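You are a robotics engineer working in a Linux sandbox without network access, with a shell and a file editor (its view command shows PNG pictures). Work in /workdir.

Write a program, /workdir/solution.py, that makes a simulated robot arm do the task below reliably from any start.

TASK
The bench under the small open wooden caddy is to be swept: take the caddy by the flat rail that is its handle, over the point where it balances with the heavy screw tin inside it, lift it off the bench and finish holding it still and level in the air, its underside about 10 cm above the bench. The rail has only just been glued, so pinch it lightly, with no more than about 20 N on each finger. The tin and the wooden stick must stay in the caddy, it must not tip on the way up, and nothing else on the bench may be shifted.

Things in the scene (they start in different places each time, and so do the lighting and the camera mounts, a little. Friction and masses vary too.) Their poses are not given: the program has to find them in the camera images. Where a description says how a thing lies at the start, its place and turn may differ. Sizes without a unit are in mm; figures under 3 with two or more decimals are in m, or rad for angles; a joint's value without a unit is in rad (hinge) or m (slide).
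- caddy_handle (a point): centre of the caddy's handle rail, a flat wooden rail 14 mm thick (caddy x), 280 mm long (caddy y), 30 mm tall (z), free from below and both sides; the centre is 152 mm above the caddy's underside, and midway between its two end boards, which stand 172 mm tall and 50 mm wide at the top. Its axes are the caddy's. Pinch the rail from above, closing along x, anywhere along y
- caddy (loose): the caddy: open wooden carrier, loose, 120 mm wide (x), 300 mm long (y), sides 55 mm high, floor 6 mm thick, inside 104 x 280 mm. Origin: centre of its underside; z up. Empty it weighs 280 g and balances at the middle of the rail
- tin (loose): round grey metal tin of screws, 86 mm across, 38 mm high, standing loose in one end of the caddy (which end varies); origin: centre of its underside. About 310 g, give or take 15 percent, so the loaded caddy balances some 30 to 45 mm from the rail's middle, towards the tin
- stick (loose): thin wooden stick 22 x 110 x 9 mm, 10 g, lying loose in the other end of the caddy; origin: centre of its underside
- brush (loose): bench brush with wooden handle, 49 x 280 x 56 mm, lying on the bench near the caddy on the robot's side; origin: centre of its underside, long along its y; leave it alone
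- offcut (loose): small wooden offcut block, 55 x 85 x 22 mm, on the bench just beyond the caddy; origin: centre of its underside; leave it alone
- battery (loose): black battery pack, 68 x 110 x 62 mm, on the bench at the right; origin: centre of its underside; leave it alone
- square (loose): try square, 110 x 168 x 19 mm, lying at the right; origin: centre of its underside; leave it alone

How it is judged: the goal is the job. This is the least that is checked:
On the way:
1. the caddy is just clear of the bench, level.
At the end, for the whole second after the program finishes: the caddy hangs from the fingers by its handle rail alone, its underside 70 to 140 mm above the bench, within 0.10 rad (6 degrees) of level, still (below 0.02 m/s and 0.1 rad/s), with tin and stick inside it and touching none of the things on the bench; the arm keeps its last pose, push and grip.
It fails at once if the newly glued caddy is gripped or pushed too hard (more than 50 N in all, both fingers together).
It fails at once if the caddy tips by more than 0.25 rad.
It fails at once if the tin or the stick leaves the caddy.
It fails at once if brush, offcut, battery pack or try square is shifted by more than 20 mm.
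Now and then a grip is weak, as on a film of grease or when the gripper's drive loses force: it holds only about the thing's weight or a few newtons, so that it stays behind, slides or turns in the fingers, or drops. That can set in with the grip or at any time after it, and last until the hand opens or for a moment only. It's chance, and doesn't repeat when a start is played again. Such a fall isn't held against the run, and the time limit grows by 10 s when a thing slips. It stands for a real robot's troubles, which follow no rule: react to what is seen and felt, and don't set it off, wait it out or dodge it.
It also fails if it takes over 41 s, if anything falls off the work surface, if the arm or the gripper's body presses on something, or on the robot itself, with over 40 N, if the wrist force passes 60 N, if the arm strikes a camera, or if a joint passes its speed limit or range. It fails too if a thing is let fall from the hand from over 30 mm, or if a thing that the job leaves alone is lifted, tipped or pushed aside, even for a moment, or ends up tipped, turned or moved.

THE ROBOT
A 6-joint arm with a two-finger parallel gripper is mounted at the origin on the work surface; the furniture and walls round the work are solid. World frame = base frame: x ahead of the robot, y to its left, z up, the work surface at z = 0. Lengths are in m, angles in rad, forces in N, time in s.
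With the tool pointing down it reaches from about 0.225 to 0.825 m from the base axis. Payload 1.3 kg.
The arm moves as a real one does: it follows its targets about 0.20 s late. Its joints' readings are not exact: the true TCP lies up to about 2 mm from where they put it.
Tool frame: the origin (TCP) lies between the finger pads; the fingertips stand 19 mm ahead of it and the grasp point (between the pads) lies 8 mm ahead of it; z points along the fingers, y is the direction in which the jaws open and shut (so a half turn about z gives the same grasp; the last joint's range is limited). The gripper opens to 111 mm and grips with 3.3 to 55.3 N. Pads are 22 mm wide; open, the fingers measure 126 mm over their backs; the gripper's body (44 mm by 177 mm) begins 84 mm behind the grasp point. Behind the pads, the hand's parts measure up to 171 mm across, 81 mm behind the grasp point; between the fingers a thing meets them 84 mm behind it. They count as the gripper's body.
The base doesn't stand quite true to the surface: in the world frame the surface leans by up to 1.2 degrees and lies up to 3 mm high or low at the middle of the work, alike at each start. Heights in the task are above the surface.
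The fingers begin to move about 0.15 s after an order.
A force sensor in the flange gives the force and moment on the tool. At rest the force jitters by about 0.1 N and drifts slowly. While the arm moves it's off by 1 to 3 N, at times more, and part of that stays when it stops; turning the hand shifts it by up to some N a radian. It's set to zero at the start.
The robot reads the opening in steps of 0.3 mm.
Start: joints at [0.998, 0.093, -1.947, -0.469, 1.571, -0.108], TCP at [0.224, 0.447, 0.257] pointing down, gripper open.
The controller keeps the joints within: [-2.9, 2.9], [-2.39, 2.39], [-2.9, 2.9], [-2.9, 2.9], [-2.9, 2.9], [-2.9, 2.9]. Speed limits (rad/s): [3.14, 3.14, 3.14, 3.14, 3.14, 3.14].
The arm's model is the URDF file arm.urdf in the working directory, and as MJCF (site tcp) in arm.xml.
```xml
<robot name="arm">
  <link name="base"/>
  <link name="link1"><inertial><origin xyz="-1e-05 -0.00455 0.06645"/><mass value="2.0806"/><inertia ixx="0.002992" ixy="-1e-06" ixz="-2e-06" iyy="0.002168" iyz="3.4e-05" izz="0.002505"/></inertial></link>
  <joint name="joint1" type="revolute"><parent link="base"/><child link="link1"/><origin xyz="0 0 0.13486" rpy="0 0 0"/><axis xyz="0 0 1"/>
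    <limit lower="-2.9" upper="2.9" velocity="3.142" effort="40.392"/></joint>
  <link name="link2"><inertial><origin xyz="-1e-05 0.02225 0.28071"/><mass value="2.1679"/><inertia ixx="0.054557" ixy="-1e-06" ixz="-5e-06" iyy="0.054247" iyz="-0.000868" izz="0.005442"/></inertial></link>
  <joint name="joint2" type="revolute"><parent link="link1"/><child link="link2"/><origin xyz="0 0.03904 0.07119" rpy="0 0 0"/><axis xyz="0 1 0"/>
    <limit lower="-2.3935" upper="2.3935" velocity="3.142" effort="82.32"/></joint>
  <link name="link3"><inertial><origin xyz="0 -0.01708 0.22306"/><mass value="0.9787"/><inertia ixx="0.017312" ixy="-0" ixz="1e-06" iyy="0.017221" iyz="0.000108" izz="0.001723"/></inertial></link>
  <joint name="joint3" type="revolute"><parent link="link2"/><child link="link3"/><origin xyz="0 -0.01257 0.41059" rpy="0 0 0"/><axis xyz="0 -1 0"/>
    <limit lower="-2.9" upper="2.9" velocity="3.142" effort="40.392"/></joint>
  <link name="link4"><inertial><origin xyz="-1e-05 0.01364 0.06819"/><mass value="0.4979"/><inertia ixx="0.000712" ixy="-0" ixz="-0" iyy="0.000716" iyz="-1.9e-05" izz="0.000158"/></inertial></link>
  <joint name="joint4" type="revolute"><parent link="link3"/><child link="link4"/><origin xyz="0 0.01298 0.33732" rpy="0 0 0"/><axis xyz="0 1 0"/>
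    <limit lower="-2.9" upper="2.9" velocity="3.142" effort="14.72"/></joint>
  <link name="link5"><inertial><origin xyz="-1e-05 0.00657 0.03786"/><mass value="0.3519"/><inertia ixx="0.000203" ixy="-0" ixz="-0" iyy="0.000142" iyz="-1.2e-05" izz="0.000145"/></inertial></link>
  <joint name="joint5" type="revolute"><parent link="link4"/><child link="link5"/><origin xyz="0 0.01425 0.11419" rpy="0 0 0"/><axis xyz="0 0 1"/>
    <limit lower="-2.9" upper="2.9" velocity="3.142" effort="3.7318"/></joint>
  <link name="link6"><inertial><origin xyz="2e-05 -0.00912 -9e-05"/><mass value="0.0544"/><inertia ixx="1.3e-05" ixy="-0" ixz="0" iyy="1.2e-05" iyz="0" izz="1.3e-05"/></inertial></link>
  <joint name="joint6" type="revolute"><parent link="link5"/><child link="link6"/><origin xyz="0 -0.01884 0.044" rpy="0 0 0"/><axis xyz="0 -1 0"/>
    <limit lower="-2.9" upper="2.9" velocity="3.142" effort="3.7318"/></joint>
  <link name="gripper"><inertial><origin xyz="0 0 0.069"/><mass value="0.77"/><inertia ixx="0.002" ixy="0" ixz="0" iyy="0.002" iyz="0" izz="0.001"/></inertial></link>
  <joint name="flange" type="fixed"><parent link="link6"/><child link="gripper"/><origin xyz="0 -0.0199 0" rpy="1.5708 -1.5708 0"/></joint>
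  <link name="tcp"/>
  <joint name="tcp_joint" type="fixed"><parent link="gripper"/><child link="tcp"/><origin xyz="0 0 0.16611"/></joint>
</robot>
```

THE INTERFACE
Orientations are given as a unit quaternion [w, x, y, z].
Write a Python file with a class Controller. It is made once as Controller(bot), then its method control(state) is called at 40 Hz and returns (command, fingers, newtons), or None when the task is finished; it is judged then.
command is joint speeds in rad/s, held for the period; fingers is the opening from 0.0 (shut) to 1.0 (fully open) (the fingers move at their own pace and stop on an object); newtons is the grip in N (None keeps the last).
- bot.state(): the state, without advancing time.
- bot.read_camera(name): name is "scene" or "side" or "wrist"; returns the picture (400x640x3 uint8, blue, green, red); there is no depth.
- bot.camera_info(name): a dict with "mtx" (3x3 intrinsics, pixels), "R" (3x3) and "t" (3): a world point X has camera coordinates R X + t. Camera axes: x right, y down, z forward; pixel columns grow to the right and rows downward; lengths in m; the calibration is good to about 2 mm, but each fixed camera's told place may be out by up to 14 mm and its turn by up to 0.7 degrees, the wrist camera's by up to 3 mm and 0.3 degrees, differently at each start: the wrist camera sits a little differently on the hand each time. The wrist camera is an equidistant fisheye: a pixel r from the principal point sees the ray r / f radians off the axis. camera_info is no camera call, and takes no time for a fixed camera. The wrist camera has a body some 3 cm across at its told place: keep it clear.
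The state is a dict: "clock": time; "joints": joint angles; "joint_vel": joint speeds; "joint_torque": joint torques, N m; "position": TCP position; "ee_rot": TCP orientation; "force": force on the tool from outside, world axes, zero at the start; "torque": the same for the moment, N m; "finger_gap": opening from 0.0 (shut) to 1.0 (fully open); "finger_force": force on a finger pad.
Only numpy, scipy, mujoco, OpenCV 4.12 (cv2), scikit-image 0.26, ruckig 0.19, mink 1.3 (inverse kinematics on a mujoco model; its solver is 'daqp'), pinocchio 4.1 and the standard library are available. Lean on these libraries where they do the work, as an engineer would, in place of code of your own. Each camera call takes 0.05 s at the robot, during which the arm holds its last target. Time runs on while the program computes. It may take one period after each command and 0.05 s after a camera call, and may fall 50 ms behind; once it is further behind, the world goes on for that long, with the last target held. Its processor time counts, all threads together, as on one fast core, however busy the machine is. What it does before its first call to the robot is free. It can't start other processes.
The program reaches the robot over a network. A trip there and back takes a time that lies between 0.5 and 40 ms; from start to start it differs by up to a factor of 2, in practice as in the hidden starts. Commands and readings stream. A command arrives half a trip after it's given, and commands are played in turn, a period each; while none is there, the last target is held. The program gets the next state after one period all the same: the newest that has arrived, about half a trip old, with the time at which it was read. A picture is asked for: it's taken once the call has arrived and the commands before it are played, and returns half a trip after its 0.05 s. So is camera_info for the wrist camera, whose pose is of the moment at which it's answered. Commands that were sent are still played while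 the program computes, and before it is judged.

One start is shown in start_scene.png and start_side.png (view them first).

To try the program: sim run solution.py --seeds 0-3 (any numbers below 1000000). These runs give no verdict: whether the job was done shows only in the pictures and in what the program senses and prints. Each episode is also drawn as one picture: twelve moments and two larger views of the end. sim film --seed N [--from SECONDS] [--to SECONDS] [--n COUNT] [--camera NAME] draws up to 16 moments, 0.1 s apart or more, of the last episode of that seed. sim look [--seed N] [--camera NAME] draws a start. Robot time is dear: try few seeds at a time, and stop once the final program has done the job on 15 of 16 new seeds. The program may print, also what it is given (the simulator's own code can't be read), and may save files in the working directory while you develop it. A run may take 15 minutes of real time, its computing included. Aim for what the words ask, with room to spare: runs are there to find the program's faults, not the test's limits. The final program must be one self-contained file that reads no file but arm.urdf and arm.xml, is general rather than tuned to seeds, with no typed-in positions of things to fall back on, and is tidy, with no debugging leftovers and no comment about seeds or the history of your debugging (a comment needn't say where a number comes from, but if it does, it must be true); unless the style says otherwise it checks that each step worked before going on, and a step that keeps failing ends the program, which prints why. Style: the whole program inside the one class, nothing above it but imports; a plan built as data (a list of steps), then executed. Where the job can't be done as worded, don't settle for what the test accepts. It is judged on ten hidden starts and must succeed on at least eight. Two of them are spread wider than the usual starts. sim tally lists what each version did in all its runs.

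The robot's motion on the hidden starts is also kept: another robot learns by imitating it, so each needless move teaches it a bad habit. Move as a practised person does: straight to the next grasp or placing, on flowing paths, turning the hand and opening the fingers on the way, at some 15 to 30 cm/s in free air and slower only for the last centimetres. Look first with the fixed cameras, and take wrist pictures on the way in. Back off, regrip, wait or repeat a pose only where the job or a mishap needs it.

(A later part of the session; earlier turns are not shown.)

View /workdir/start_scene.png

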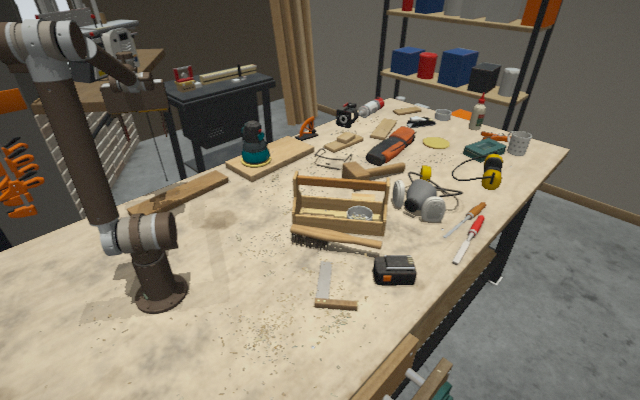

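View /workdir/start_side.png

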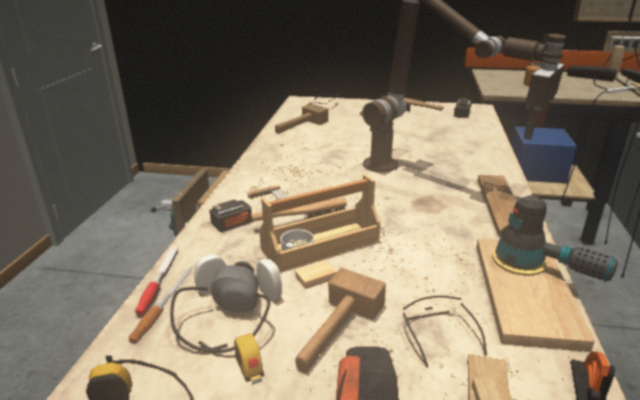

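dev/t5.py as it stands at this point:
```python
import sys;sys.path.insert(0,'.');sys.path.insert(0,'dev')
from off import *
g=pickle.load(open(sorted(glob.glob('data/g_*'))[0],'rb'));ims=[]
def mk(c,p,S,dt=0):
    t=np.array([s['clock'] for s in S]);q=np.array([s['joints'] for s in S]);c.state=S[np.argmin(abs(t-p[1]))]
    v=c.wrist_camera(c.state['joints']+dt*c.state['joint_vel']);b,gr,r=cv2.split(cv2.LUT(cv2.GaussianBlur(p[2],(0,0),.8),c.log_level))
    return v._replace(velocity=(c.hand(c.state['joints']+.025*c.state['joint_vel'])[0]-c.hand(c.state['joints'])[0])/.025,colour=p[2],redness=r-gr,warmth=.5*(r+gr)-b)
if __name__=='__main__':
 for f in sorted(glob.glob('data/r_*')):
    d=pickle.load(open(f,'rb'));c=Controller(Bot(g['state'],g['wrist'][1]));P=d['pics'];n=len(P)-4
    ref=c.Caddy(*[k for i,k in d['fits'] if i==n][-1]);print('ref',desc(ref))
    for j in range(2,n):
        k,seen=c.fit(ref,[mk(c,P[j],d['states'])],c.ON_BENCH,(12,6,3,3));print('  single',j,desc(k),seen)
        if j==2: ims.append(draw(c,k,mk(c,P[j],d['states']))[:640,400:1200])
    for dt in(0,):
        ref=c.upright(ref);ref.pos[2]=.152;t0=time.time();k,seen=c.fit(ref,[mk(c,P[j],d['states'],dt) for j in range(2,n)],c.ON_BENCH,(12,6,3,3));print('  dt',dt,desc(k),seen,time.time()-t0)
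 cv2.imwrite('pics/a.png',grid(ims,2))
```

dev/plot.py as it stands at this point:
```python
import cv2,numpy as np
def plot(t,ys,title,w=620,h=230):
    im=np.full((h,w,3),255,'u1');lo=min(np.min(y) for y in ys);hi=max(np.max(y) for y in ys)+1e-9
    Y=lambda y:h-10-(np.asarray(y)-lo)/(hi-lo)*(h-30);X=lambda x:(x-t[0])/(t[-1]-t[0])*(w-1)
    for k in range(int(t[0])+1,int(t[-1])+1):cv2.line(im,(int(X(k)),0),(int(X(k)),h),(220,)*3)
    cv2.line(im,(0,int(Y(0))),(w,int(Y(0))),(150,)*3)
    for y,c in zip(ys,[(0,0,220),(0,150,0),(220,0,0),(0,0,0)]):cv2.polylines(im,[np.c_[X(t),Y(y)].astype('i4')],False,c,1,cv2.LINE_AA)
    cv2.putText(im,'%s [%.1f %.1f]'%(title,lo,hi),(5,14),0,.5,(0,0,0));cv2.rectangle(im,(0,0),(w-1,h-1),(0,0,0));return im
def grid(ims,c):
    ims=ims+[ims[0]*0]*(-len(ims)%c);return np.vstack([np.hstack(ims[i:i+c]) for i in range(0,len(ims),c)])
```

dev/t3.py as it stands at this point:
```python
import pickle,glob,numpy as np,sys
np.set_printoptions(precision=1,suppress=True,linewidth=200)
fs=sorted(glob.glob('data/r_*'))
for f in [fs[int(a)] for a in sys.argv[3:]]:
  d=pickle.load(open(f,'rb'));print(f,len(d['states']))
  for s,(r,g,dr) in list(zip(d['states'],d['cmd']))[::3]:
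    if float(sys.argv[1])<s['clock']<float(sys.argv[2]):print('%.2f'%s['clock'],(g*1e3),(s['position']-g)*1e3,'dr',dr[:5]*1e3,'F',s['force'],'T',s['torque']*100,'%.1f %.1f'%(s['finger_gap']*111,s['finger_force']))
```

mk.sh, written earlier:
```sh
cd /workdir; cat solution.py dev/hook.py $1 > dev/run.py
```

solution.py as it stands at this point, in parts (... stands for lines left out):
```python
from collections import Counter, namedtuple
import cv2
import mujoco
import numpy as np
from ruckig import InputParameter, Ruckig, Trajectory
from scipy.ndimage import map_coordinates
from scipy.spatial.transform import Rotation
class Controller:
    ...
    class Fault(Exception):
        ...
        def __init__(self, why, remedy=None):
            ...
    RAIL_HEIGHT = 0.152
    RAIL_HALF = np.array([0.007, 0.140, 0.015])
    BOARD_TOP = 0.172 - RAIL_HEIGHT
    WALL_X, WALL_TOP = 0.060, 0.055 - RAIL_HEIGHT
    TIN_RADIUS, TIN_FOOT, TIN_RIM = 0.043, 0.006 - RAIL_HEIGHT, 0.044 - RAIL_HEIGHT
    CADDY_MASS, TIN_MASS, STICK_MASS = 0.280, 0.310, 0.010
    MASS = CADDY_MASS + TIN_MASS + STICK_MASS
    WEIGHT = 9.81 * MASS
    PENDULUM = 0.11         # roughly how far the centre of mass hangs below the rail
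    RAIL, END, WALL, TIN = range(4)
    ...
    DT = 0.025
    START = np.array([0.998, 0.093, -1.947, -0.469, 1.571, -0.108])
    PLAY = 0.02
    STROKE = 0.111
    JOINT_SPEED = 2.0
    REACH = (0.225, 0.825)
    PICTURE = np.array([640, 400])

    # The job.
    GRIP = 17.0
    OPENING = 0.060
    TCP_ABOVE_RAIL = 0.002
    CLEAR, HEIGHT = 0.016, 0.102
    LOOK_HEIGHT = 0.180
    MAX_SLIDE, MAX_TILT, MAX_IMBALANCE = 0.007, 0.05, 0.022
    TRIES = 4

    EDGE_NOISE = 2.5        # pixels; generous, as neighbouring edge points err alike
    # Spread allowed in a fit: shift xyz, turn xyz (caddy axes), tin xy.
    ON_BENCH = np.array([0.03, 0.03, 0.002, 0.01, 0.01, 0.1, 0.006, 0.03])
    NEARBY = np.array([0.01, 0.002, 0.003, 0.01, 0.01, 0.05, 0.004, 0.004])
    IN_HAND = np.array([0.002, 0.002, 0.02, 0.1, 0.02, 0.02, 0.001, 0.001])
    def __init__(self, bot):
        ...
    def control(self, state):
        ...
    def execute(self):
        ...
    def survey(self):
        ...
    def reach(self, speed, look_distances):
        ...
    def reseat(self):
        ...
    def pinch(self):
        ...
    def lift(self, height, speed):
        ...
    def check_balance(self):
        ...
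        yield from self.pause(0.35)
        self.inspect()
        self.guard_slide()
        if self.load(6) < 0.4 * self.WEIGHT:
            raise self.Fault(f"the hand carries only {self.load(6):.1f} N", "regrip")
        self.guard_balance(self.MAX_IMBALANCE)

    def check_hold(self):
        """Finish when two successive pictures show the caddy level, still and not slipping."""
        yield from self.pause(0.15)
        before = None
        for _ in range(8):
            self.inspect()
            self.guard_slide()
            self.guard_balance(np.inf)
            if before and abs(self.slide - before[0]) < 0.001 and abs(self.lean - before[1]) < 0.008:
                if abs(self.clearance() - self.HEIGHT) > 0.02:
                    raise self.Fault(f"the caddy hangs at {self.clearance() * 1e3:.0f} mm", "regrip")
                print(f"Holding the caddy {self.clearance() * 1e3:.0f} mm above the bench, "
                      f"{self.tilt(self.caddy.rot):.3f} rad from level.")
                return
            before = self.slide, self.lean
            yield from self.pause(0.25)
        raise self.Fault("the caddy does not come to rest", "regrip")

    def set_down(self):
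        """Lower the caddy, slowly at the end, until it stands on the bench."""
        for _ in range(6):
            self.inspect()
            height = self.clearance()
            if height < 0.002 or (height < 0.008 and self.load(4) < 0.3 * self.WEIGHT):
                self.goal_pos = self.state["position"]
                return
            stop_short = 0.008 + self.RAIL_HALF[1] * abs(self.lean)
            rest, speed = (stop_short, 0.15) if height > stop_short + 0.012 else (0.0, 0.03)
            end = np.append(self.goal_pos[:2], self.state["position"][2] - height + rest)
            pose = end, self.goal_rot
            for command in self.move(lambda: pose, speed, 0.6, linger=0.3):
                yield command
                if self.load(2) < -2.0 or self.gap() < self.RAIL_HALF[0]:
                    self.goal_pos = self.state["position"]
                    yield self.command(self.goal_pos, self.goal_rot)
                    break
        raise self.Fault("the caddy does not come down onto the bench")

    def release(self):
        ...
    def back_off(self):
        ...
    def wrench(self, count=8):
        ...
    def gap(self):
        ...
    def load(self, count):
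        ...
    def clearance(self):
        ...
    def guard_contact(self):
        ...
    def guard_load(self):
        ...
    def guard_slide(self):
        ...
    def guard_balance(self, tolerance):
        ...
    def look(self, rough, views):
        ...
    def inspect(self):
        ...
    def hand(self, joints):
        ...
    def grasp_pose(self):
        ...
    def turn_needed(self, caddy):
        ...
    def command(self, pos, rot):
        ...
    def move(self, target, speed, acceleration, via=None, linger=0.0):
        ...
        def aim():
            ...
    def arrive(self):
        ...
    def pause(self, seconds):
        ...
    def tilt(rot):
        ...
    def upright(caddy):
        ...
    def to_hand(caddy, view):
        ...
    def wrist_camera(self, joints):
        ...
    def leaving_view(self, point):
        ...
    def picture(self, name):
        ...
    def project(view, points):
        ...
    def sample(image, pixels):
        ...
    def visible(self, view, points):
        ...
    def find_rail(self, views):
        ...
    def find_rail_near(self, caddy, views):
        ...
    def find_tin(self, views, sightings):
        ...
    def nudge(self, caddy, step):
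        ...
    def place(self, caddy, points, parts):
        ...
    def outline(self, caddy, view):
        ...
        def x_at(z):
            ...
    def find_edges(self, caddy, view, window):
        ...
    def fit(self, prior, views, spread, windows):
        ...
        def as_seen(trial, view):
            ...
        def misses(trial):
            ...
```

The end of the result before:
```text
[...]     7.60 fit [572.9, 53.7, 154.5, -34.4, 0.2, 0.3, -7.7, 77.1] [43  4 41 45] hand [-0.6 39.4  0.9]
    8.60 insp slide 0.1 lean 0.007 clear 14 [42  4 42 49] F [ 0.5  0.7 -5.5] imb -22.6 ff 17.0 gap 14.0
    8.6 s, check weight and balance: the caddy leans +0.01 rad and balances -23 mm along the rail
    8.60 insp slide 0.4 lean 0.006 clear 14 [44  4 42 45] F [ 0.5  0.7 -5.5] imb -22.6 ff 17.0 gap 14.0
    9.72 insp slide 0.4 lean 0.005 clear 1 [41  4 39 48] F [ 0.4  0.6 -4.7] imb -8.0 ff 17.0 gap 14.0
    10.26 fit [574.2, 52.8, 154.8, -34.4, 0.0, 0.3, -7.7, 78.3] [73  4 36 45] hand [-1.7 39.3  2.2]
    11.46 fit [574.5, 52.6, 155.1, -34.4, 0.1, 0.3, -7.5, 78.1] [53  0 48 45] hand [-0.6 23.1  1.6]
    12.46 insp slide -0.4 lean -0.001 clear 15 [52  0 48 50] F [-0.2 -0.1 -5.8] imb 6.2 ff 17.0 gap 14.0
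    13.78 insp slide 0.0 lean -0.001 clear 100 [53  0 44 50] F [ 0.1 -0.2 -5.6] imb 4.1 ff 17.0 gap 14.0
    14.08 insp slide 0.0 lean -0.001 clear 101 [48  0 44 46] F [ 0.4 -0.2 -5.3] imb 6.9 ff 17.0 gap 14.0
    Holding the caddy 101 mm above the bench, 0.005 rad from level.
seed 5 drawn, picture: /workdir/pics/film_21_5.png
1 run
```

```bash
cd /workdir; cat > dev/t6.py <<'E'
import sys;sys.path.insert(0,'.');sys.path.insert(0,'dev')
from t5 import *
from plot import plot
fs=sorted(glob.glob('data/r_*'));ims=[];pl=[]
for f in fs[:6]:
    d=pickle.load(open(f,'rb'));c=Controller(Bot(g['state'],g['wrist'][1]));P=d['pics']
    n=[j for j,p in enumerate(P) if p[6] is not None and p[6][2]<.02][:4]
    ref=c.Caddy(*[k for i,k in d['fits'] if i==n[0]][0]);v0=mk(c,P[n[0]],d['states']);h0=c.to_hand(ref,v0);row=[]
    for j in n:
        v=mk(c,P[j],d['states']);pos,rot,_=v.hand;k=c.Caddy(pos+rot@h0.pos,rot@h0.rot,h0.tin)
        k,seen=c.fit(k,[v],c.IN_HAND,(12,6,3,3));h=c.to_hand(k,v)
        row.append('%5.1f %6.3f'%((h0.rot.T@h0.pos-h.rot.T@h.pos)[2]*1e3,Rotation.from_matrix(h0.rot.T@h.rot).as_rotvec()[0]))
        if j in n[:1]+n[2:3] and f in(fs[1],fs[3]): ims.append(draw(c,k,v,3)[:960,660:1260])
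    print(' | '.join(row))
cv2.imwrite('pics/a.png',grid(ims,2))
E
python3 dev/t6.py
```

View /workdir/pics/a.png

```text
 -0.6 -0.006 |  -0.4 -0.007 |  -0.2 -0.005 |  -0.2 -0.006
  0.5  0.003 |   0.6  0.010 |   1.4  0.015 |   1.0  0.015
  0.5  0.000 |   0.2  0.013 |   0.3  0.014 |   0.2  0.014
  0.3  0.004 |   0.6  0.020 |   0.6  0.018 |   0.5  0.019
 -0.1  0.003 |   1.3  0.069 |   1.1  0.070 |   1.7  0.000
  0.3  0.003 |   2.3  0.023 |   2.3  0.022 |   3.0  0.063
```

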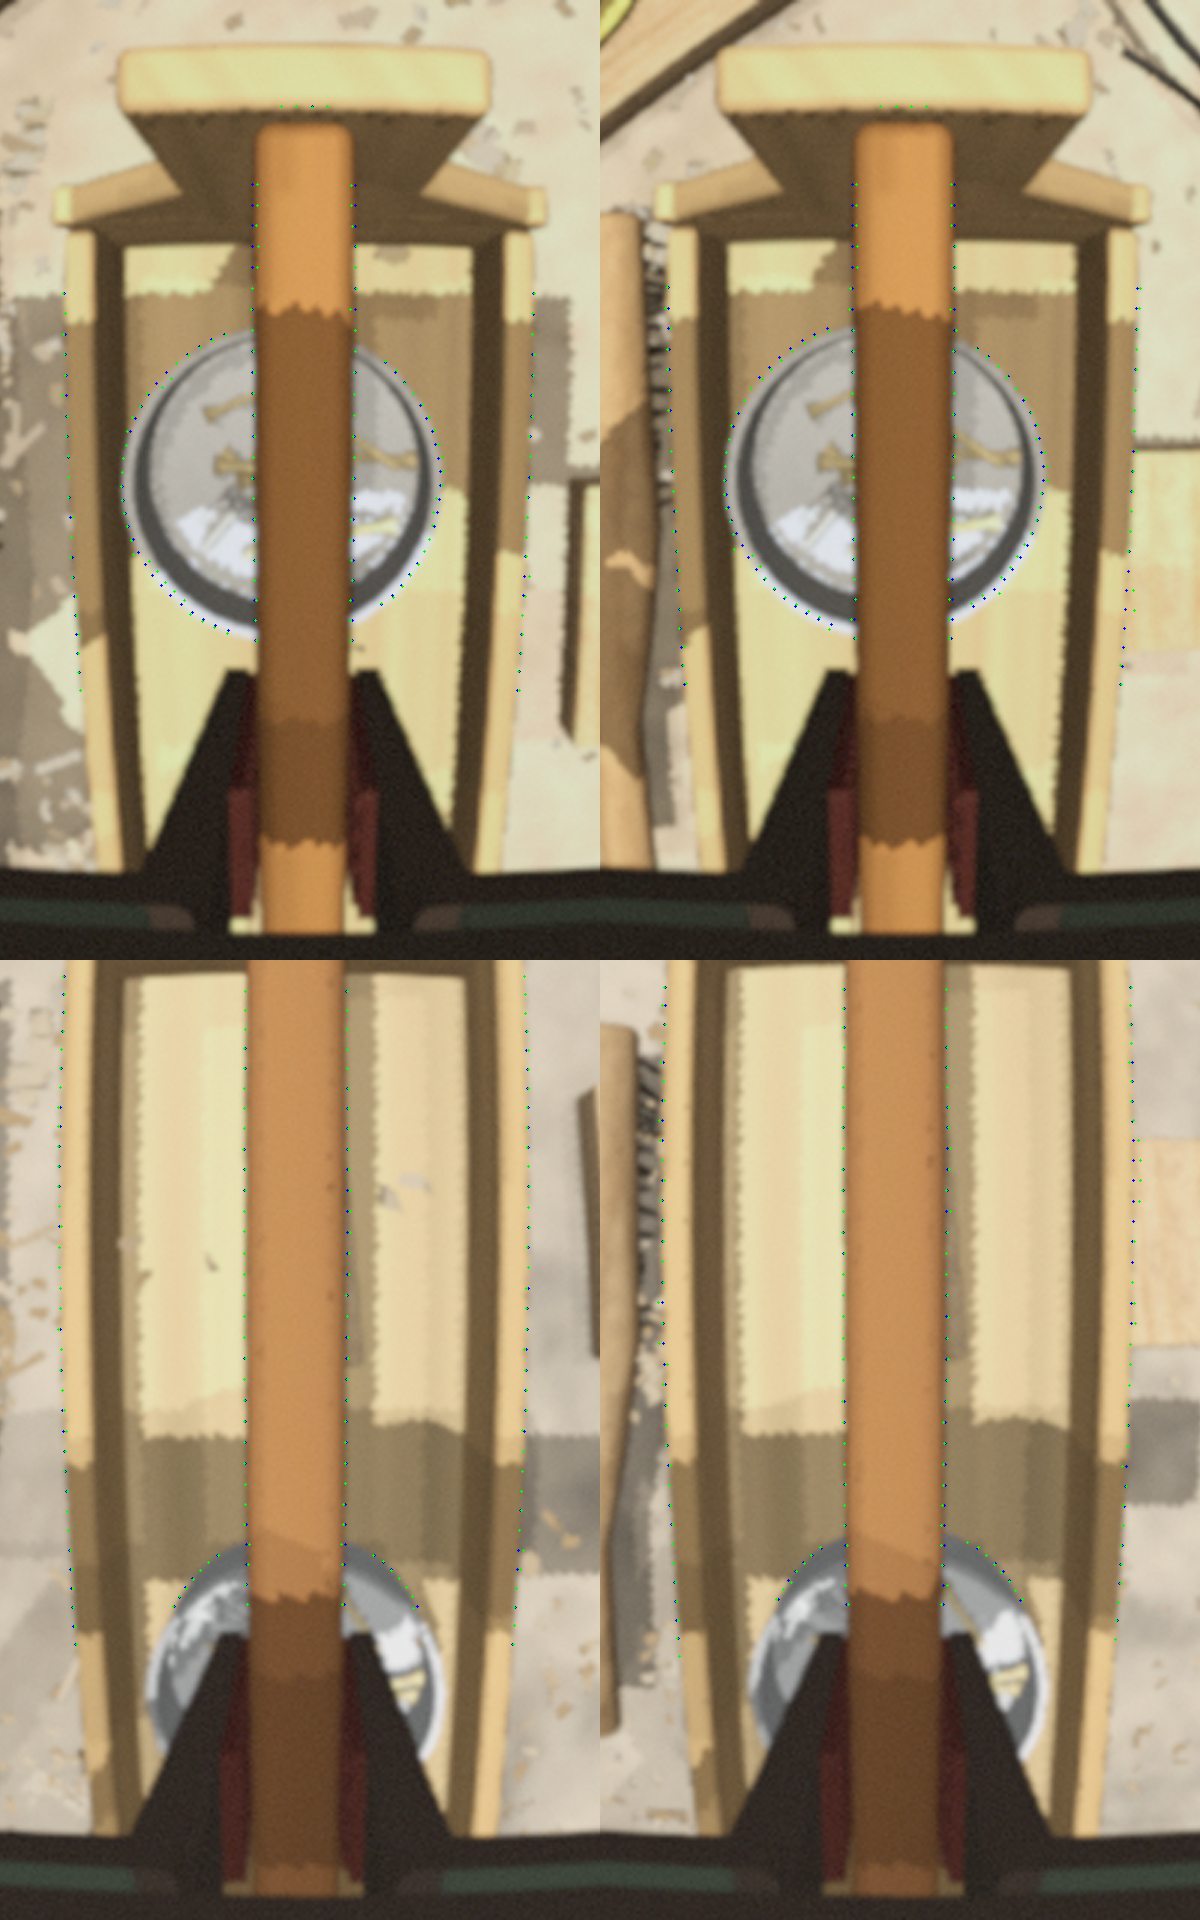

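```bash
cd /workdir; python3 - <<'E'
s=open('solution.py').read()
def rep(a,b):
    global s
    assert s.count(a)==1,a
    s=s.replace(a,b)
def between(a,b,new):
    global s
    i=s.index(a);j=s.index(b,i) if b else len(s);s=s[:i]+new+s[j:]
rep("0.007, 0.05, 0.022","0.007, 0.05, 0.028")
between("    def check_hold(self):","    def set_down(",'''    def check_hold(self):
        """At the top: the arm at rest, and the caddy level and unmoved between two pictures."""
        yield from self.pause(0.15)
        self.inspect()
        self.guard_slide()
        slide, lean = self.slide, self.lean
        yield from self.pause(0.25)
        for _ in range(80):
            if np.abs(self.state["joint_vel"]).max() < 0.03:
                break
            yield from self.pause(self.DT)
        else:
            raise self.Fault("the arm does not come to rest")
        self.inspect()
        self.guard_slide()
        self.guard_balance(np.inf)
        if abs(self.slide - slide) > 0.002 or abs(self.lean - lean) > 0.015:
            raise self.Fault("the rail is creeping in the fingers", "regrip")
        if abs(self.clearance() - self.HEIGHT) > 0.02:
            raise self.Fault(f"the caddy hangs {self.clearance() * 1e3:.0f} mm above the bench", "regrip")
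        print(f"Holding the caddy {self.clearance() * 1e3:.0f} mm above the bench, "
              f"{self.tilt(self.caddy.rot):.3f} rad from level.")

''')
open('solution.py','w').write(s)
E
cat > dev/i_drop2.py <<'E'

class Controller(Controller):
    # own command: fingers part briefly high up, then shut again
    n=0
    def inject(s,r):
        if s.n or (hasattr(s,'slide') and s.clearance()>.05): s.n+=1
        return (r[0],.14,r[2]) if 0<s.n<6 else r
E
sh dev/mk.sh dev/i_drop2.py; sim run dev/run.py --seeds 3,47
```

```text
seed 3: ran (14.3 s, 0.38 s of it while the program computed)
  peaks (forces smoothed over 0.04 s; joint_speed as a share of its limit): {'wrist_N': 6.79, 'joint_speed': 0.34}
  printed:
    rail 0.189 [[518.3, 63.6, 152.0, 6.0], [520.0, 47.7, 152.0, 6.0]]
    survey [519.1, 55.7, 152.0, 6.0, 0.0, 0.0, 0.0, -77.0]
    2.56 fit [520.6, 45.0, 152.6, 5.1, 0.1, -0.4, 3.9, -79.1] [124   4  72  32] hand [-30.2  41.1 123.1]
    2.97 fit [520.6, 44.9, 153.0, 5.2, 0.2, -0.4, 3.7, -79.5] [256   4 138  69] hand [ -3.4 -21.4  61. ]
    4.02 fit [520.5, 45.0, 155.0, 5.3, 0.4, -0.3, 2.4, -79.0] [54  0 70 14] hand [  0.1 -37.9   0.4]
    5.02 insp slide 0.2 lean 0.005 clear 14 [52  0 67 15] F [-0.2  0.3 -6.7] imb -2.8 ff 17.0 gap 14.0
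    6.04 insp slide 58.9 lean -0.001 clear 36 [67  0 39  8] F [-0.1  0.6 -2.5] imb -0.9 ff 0.0 gap 15.5
    6.0 s, lift: the rail has slid 59 mm in the fingers
    6.0 s, set down: the rail is no longer between the fingers
    rail 0.191 [[494.4, 67.1, 152.0, 12.0], [496.9, 55.4, 152.0, 12.0]]
    survey [495.6, 61.2, 152.0, 12.0, 0.0, 0.0, 0.0, -85.0]
    8.12 fit [499.7, 50.9, 152.8, 13.5, 0.0, -0.2, -8.7, -79.2] [120   4  89  41] hand [ 13.7 -49.6 178.9]
    9.28 fit [499.1, 50.5, 153.2, 13.6, 0.1, -0.5, -9.5, -79.3] [240   4 160  91] hand [  4.9 -44.6  61.5]
    10.32 fit [499.2, 50.6, 156.1, 13.4, 0.3, -0.4, -9.2, -79.2] [54  0 66 14] hand [ -0.  -39.6  -0.5]
    11.32 insp slide 0.6 lean 0.004 clear 14 [54  0 66 13] F [-0.3 -0.  -6.7] imb 2.3 ff 17.0 gap 14.0
    12.65 insp slide 0.9 lean 0.006 clear 100 [55  0 37 13] F [-0.   0.4 -6.4] imb -7.1 ff 17.0 gap 14.0
    12.95 insp slide 0.9 lean 0.008 clear 101 [55  0 39 13] F [-0.4  0.3 -6.7] imb -6.2 ff 17.0 gap 14.0
    Holding the caddy 101 mm above the bench, 0.018 rad from level.
seed 47: ran (13.17 s, 0.17 s of it while the program computed)
  peaks (forces smoothed over 0.04 s; joint_speed as a share of its limit): {'wrist_N': 6.61, 'joint_speed': 0.2}
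  printed:
    rail 0.146 [[529.1, -28.8, 152.0, -66.0], [472.2, -58.5, 152.0, -66.0]]
    survey [500.7, -43.7, 152.0, -66.0, 0.0, 0.0, 0.0, -45.0]
    2.76 fit [494.3, -63.4, 152.6, -67.4, 0.1, 1.4, 0.5, -76.7] [85  4 50 34] hand [-85.4  19.3 128.9]
    3.18 fit [493.7, -56.3, 153.8, -67.2, 0.3, 0.7, 0.7, -77.6] [184   4 104  64] hand [ -0.8 -26.2  59.9]
    4.28 fit [493.5, -56.9, 151.7, -67.2, 0.3, 0.6, 0.3, -79.2] [63  0 71 14] hand [  0.6 -38.7   4.8]
    5.28 insp slide 0.1 lean 0.014 clear 14 [64  0 71 15] F [-0.2  0.5 -6.2] imb -7.2 ff 17.0 gap 14.0
    6.31 insp slide 62.8 lean -0.023 clear 31 [94  0 69 17] F [-0.3 -0.  -2.1] imb -2.6 ff 0.0 gap 15.5
    6.3 s, lift: the rail has slid 63 mm in the fingers
    6.31 insp slide 95.4 lean -0.000 clear -2 [113   0  78  19] F [-0.3 -0.  -2.1] imb -2.6 ff 0.0 gap 15.5
    6.99 fit [499.4, -55.1, 150.8, -67.0, 0.5, 0.4, -9.8, -71.6] [155   0  76  37] hand [  0.9 -40.2 100.9]
    9.17 fit [499.2, -54.6, 151.0, -67.1, 0.6, 0.6, -9.0, -71.8] [60  0 70 14] hand [  0.5 -35.6   2.1]
    10.17 insp slide 4.3 lean -0.002 clear 10 [62  0 70 16] F [-0.3  0.5 -6.1] imb -13.1 ff 17.0 gap 14.0
    11.52 insp slide 4.8 lean 0.004 clear 100 [63  0 61 15] F [ 0.   0.8 -5.8] imb -10.6 ff 17.0 gap 14.0
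    11.82 insp slide 5.2 lean 0.007 clear 101 [64  0 63 16] F [ 0.3  0.3 -6.5] imb -10.5 ff 17.0 gap 14.0
    Holding the caddy 101 mm above the bench, 0.021 rad from level.
seed 3 drawn, picture: /workdir/pics/film_23_3.png
seed 47 drawn, picture: /workdir/pics/film_23_47.png
2 run
```

View /workdir/pics/film_23_3.png

```bash
cd /workdir; python3 dev/t3.py 8.5 10.6 -1; python3 dev/t3.py 8.5 10.6 -2
```

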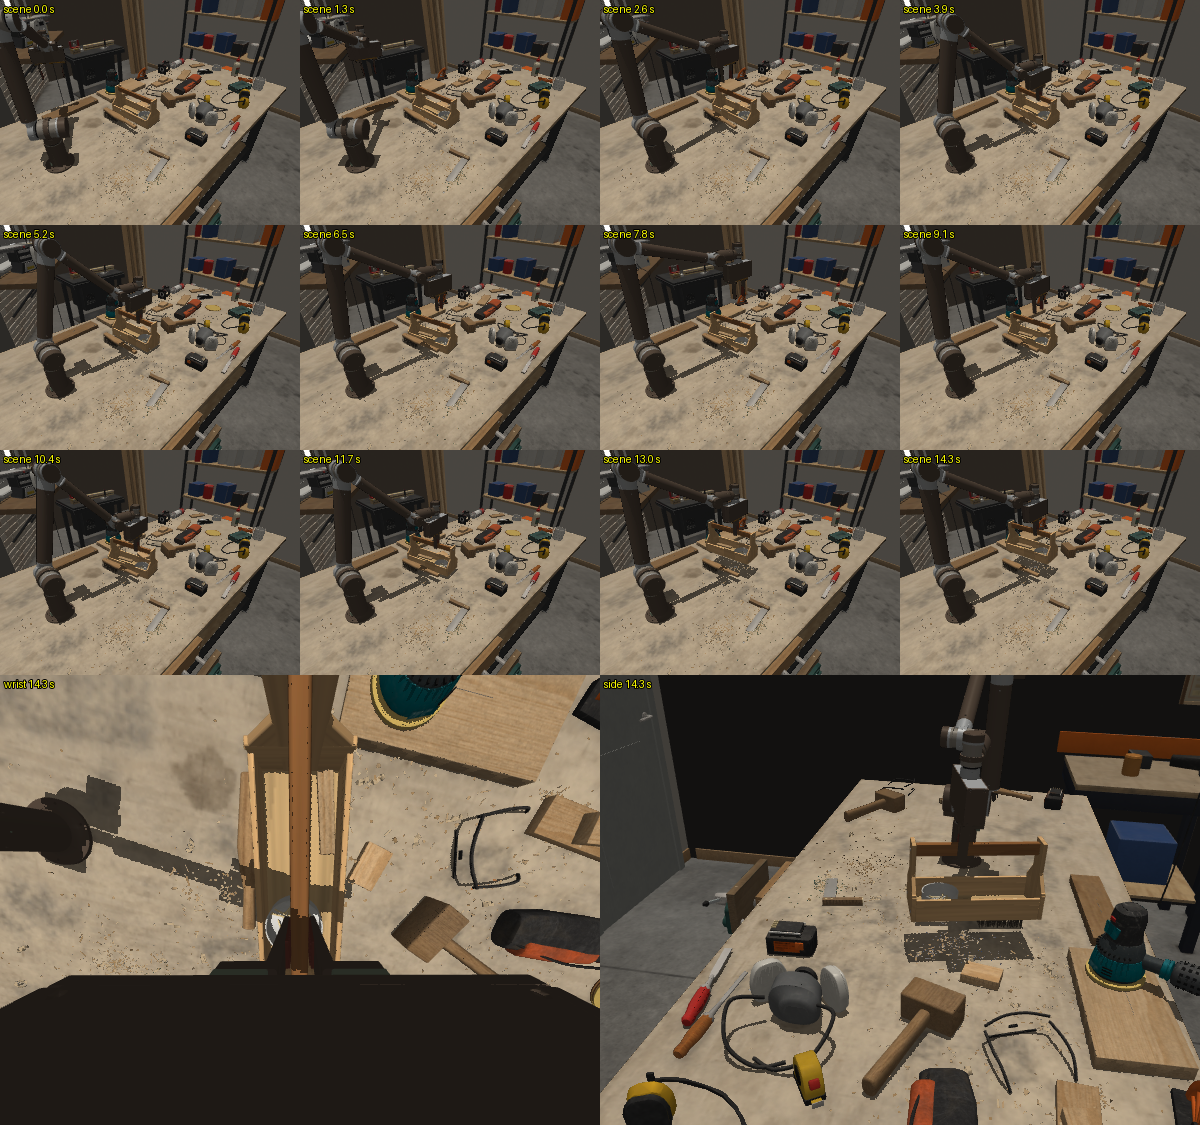

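```text
data/r_1799214565150.pkl 442
8.52 [466.5 -69.1 152.6] [-0.4 -0.1  8.5] dr [0. 0. 0. 0. 0.] F [-1.   1.3 -0.2] T [5.  4.5 0.8] 59.9 0.0
8.59 [466.5 -69.1 152.5] [-0.4  0.1  4.6] dr [0. 0. 0. 0. 0.] F [-1.2  1.3 -0.6] T [ 4.1  6.8 -0.8] 59.9 0.0
8.67 [466.5 -69.1 152.5] [-0.2  0.1  2.3] dr [0. 0. 0. 0. 0.] F [-1.7  1.1 -0.5] T [ 4.   7.2 -2.2] 59.9 0.0
8.74 [466.5 -69.1 152.5] [-0.   0.2  1.2] dr [0. 0. 0. 0. 0.] F [-0.6  1.1 -0.4] T [2.7 3.5 0.5] 59.9 0.0
8.82 [466.5 -69.1 152.5] [0.1 0.2 0.7] dr [0. 0. 0. 0. 0.] F [-1.3  1.2 -0.7] T [ 4.4  6.7 -0.5] 53.5 0.0
8.89 [466.5 -69.1 152.5] [0.1 0.2 0.5] dr [0. 0. 0. 0. 0.] F [-1.2  1.2 -0.6] T [ 4.5  6.5 -0. ] 42.9 0.0
8.97 [466.5 -69.1 152.5] [0.1 0.2 0.3] dr [0. 0. 0. 0. 0.] F [-1.5  1.3 -0.5] T [ 5.   6.1 -0. ] 31.2 0.0
9.04 [466.5 -69.1 152.5] [0.1 0.2 0.2] dr [0. 0. 0. 0. 0.] F [-1.1  1.3 -0.8] T [5.9 7.4 0.5] 19.3 0.0
9.12 [466.5 -69.1 152.5] [0.1 0.1 0.2] dr [0. 0. 0. 0. 0.] F [-0.4  1.1 -0.8] T [11.7  5.   2.2] 14.0 17.0
9.24 [466.5 -69.1 152.6] [0.1 0.1 0.2] dr [0. 0. 0. 0. 0.] F [-0.9  1.  -0.4] T [12.2 11.6  0.6] 14.0 17.0
9.32 [466.5 -69.1 153.5] [ 0.1  0.1 -0.8] dr [0. 0. 0. 0. 0.] F [-1.1  1.   0. ] T [12.  14.3  0.9] 14.0 17.0
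9.39 [466.5 -69.1 156.2] [ 0.1  0.1 -3.4] dr [0. 0. 0. 0. 0.] F [-0.9  1.5 -0.1] T [12.1 12.7  1.3] 14.0 17.0
9.47 [466.5 -69.1 159.8] [ 0.1  0.1 -7.1] dr [0. 0. 0. 0. 0.] F [-0.8  1.1 -0. ] T [12.4 12.6  1.6] 14.0 17.0
9.54 [466.5 -69.1 163.5] [ -0.1   0.1 -10.8] dr [0. 0. 0. 0. 0.] F [1.4 0.9 1. ] T [  2.8 -33.3   1. ] 14.0 17.0
9.62 [466.5 -69.1 166.8] [ -2.1   0.8 -14. ] dr [0. 0. 0. 0. 0.] F [-0.2  1.  -2.3] T [  4.1 -33.   -0.3] 14.0 17.0
9.69 [466.5 -69.1 168.5] [ -5.    1.9 -15.6] dr [0. 0. 0. 0. 0.] F [-1.   2.2 -6.2] T [ 12.5 -22.6  -4.3] 14.0 17.0
9.77 [466.5 -69.1 168.7] [ -5.5   2.2 -13.1] dr [0. 0. 0. 0. 0.] F [-3.5  1.7 -3.9] T [24.7 27.3 -0.7] 14.0 17.0
9.84 [466.5 -69.1 168.7] [-3.3  1.5 -7.9] dr [0. 0. 0. 0. 0.] F [-0.3  1.6 -7.4] T [  2.7 -26.9   0.9] 14.0 17.0
9.92 [466.5 -69.1 168.7] [-2.9  0.2 -5.4] dr [0. 0. 0. 0. 0.] F [-1.5  0.6 -7.1] T [ 1.1  0.9 -2. ] 14.0 17.0
9.99 [466.5 -69.1 168.7] [-2.3 -0.1 -3.6] dr [0. 0. 0. 0. 0.] F [-1.7  1.2 -6.5] T [2.7 2.1 0.7] 14.0 17.0
10.07 [466.5 -69.1 168.7] [-1.5  0.5 -2.3] dr [0. 0. 0. 0. 0.] F [-1.6  1.5 -6.9] T [ 3.1  0.2 -0.4] 14.0 17.0
10.14 [466.5 -69.1 168.7] [-0.7  1.5 -1.4] dr [0. 0. 0. 0. 0.] F [-1.2  2.6 -6.7] T [23.4 -5.   0.1] 14.0 17.0
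10.27 [466.5 -69.1 169. ] [-0.6  0.4 -1. ] dr [0. 0. 0. 0. 0.] F [-1.4  1.6 -7.3] T [ 3.9  4.5 -0.6] 14.0 17.0
10.34 [466.5 -69.1 170.4] [-0.5  0.2 -2.2] dr [0. 0. 0. 0. 0.] F [-1.1  1.3 -7.4] T [ 6.1  3.1 -0.9] 14.0 17.0
10.42 [466.5 -69.1 173.8] [-0.3  0.7 -5.2] dr [0. 0. 0. 0. 0.] F [-1.4  1.9 -6.4] T [6.4 1.8 1.2] 14.0 17.0
10.49 [466.5 -69.1 179.2] [-0.3  1.2 -9.6] dr [0. 0. 0. 0. 0.] F [-1.   1.8 -6.9] T [15.3 -1.4 -1.1] 14.0 17.0
10.57 [466.5 -69.1 186.5] [ -0.5   0.6 -14.8] dr [0. 0. 0. 0. 0.] F [-1.1  1.2 -7.2] T [ 3.3  3.7 -0.2] 14.0 17.0
data/r_1799214556327.pkl 473
8.53 [524.5   1.1 310.8] [ 2.5  1.6 23.3] dr [0. 0. 0. 0. 0.] F [-0.8  0.3 -0.7] T [-1.1  0.6  1.1] 59.9 0.0
8.60 [522.6   2.5 300. ] [ 5.4 -0.6 31.5] dr [0. 0. 0. 0. 0.] F [-0.8  0.4  0.7] T [-1.8  1.2 -0.1] 59.9 0.0
8.68 [520.5   4.  286.9] [ 5.8 -2.1 34.5] dr [0. 0. 0. 0. 0.] F [-1.3 -0.   0.1] T [-1.5  2.7  1.1] 59.9 0.0
8.75 [518.3   5.6 272.5] [ 6.4 -3.5 38.7] dr [0. 0. 0. 0. 0.] F [-1.4  0.3 -0.8] T [-1.   2.7  1.5] 59.9 0.0
8.82 [516.3   7.1 257.7] [ 7.1 -4.8 42.6] dr [0. 0. 0. 0. 0.] F [-1.7  0.5 -0.6] T [-0.2  2.   0.2] 59.9 0.0
8.90 [514.4   8.4 242.8] [ 7.1 -5.8 44.3] dr [0. 0. 0. 0. 0.] F [-1.4 -0.4 -0.9] T [-2.8  2.9  2.7] 59.9 0.0
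8.97 [512.8   9.6 228. ] [ 6.9 -5.8 45.2] dr [0. 0. 0. 0. 0.] F [ 0.5 -0.3 -0.3] T [-1.3  1.4 -0.3] 59.9 0.0
9.05 [511.5  10.6 213.1] [ 6.6 -5.6 45.7] dr [0. 0. 0. 0. 0.] F [-1.4  1.  -1.2] T [-1.3  2.3  1.8] 59.9 0.0
9.12 [510.4  11.3 198.6] [ 6.1 -5.2 45.5] dr [0. 0. 0. 0. 0.] F [-1.1 -0.6 -0.3] T [-1.5  2.3  1.5] 59.9 0.0
9.20 [509.7  11.9 185.8] [ 5.4 -4.7 43.5] dr [0. 0. 0. 0. 0.] F [-1.6  0.  -0.2] T [-1.1  2.8  1.4] 59.9 0.0
9.28 [509.2  12.1 175.2] [ 4.6 -4.  39.5] dr [0. 0. 0. 0. 0.] F [-1.9 -0.1 -0.9] T [-0.4  2.8  1.1] 59.9 0.0
9.40 [508.8  12.1 167. ] [ 2.9 -3.  26.5] dr [0. 0. 0. 0. 0.] F [-1.5 -0.2 -0.9] T [-1.6  4.6  0.6] 59.9 0.0
9.47 [508.5  12.  161. ] [ 3.2 -2.6 24.5] dr [0. 0. 0. 0. 0.] F [-1.3 -0.4  0.1] T [-0.6  1.3  1. ] 59.9 0.0
9.55 [508.4  12.  157.1] [ 2.8 -2.5 20.3] dr [0. 0. 0. 0. 0.] F [-1.5 -0.3 -0.5] T [-1.1  2.6  0.7] 59.9 0.0
9.62 [508.4  12.  155.4] [ 2.3 -2.4 14.9] dr [0. 0. 0. 0. 0.] F [-1.4  0.2 -0.4] T [-1.7  1.8  1.5] 59.9 0.0
9.70 [508.4  12.  155.1] [ 1.8 -2.   9.5] dr [0. 0. 0. 0. 0.] F [-1.7 -0.3 -0.1] T [-1.3  2.7  1.6] 59.9 0.0
9.78 [508.4  12.  155.1] [ 1.1 -1.5  5.3] dr [0. 0. 0. 0. 0.] F [-1.6  0.4 -0.8] T [-2.3  2.8  1.5] 59.9 0.0
9.85 [508.4  12.  155.1] [ 0.8 -1.   3.1] dr [0. 0. 0. 0. 0.] F [-1.6  0.1 -0.8] T [-0.6  2.2  2.1] 59.9 0.0
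9.93 [508.4  12.  155.1] [ 0.6 -0.6  1.8] dr [0. 0. 0. 0. 0.] F [-1.2 -0.1 -0.1] T [-1.4  2.7  1.2] 58.9 0.0
10.00 [508.4  12.  155.1] [ 0.4 -0.2  1.2] dr [0. 0. 0. 0. 0.] F [-1.3  0.2 -0.2] T [-0.5  2.   1. ] 50.2 0.0
10.07 [508.4  12.  155.1] [ 0.3 -0.   0.8] dr [0. 0. 0. 0. 0.] F [-1.3  0.7 -0.6] T [-0.4  2.9  0.9] 38.8 0.0
10.15 [508.4  12.  155.1] [0.2 0.1 0.5] dr [0. 0. 0. 0. 0.] F [-1.3  0.1 -0.3] T [-1.4  2.9  1.2] 27.1 0.0
10.22 [508.4  12.  155.1] [0.1 0.2 0.3] dr [0. 0. 0. 0. 0.] F [-1.1  0.1 -0.2] T [-2.   1.4  1. ] 15.2 0.0
10.30 [508.4  12.  155.1] [-0.1  0.1  0.2] dr [0. 0. 0. 0. 0.] F [-2.8 -1.  -0.2] T [-2.5  4.   1.1] 14.0 17.0
10.43 [508.4  12.  155.3] [-0.1  0.1  0. ] dr [0. 0. 0. 0. 0.] F [-2.8 -0.6 -0.9] T [-3.2  1.3  1.9] 14.0 17.0
10.50 [508.4  12.  156.8] [-0.1  0.1 -1.5] dr [0. 0. 0. 0. 0.] F [-2.9 -0.4 -0.4] T [-2.9  3.6  1.6] 14.0 17.0
10.57 [508.4  12.  159.9] [-0.1  0.1 -4.6] dr [0. 0. 0. 0. 0.] F [-3.  -0.2 -0.8] T [-2.1  3.8  0.7] 14.0 17.0
```

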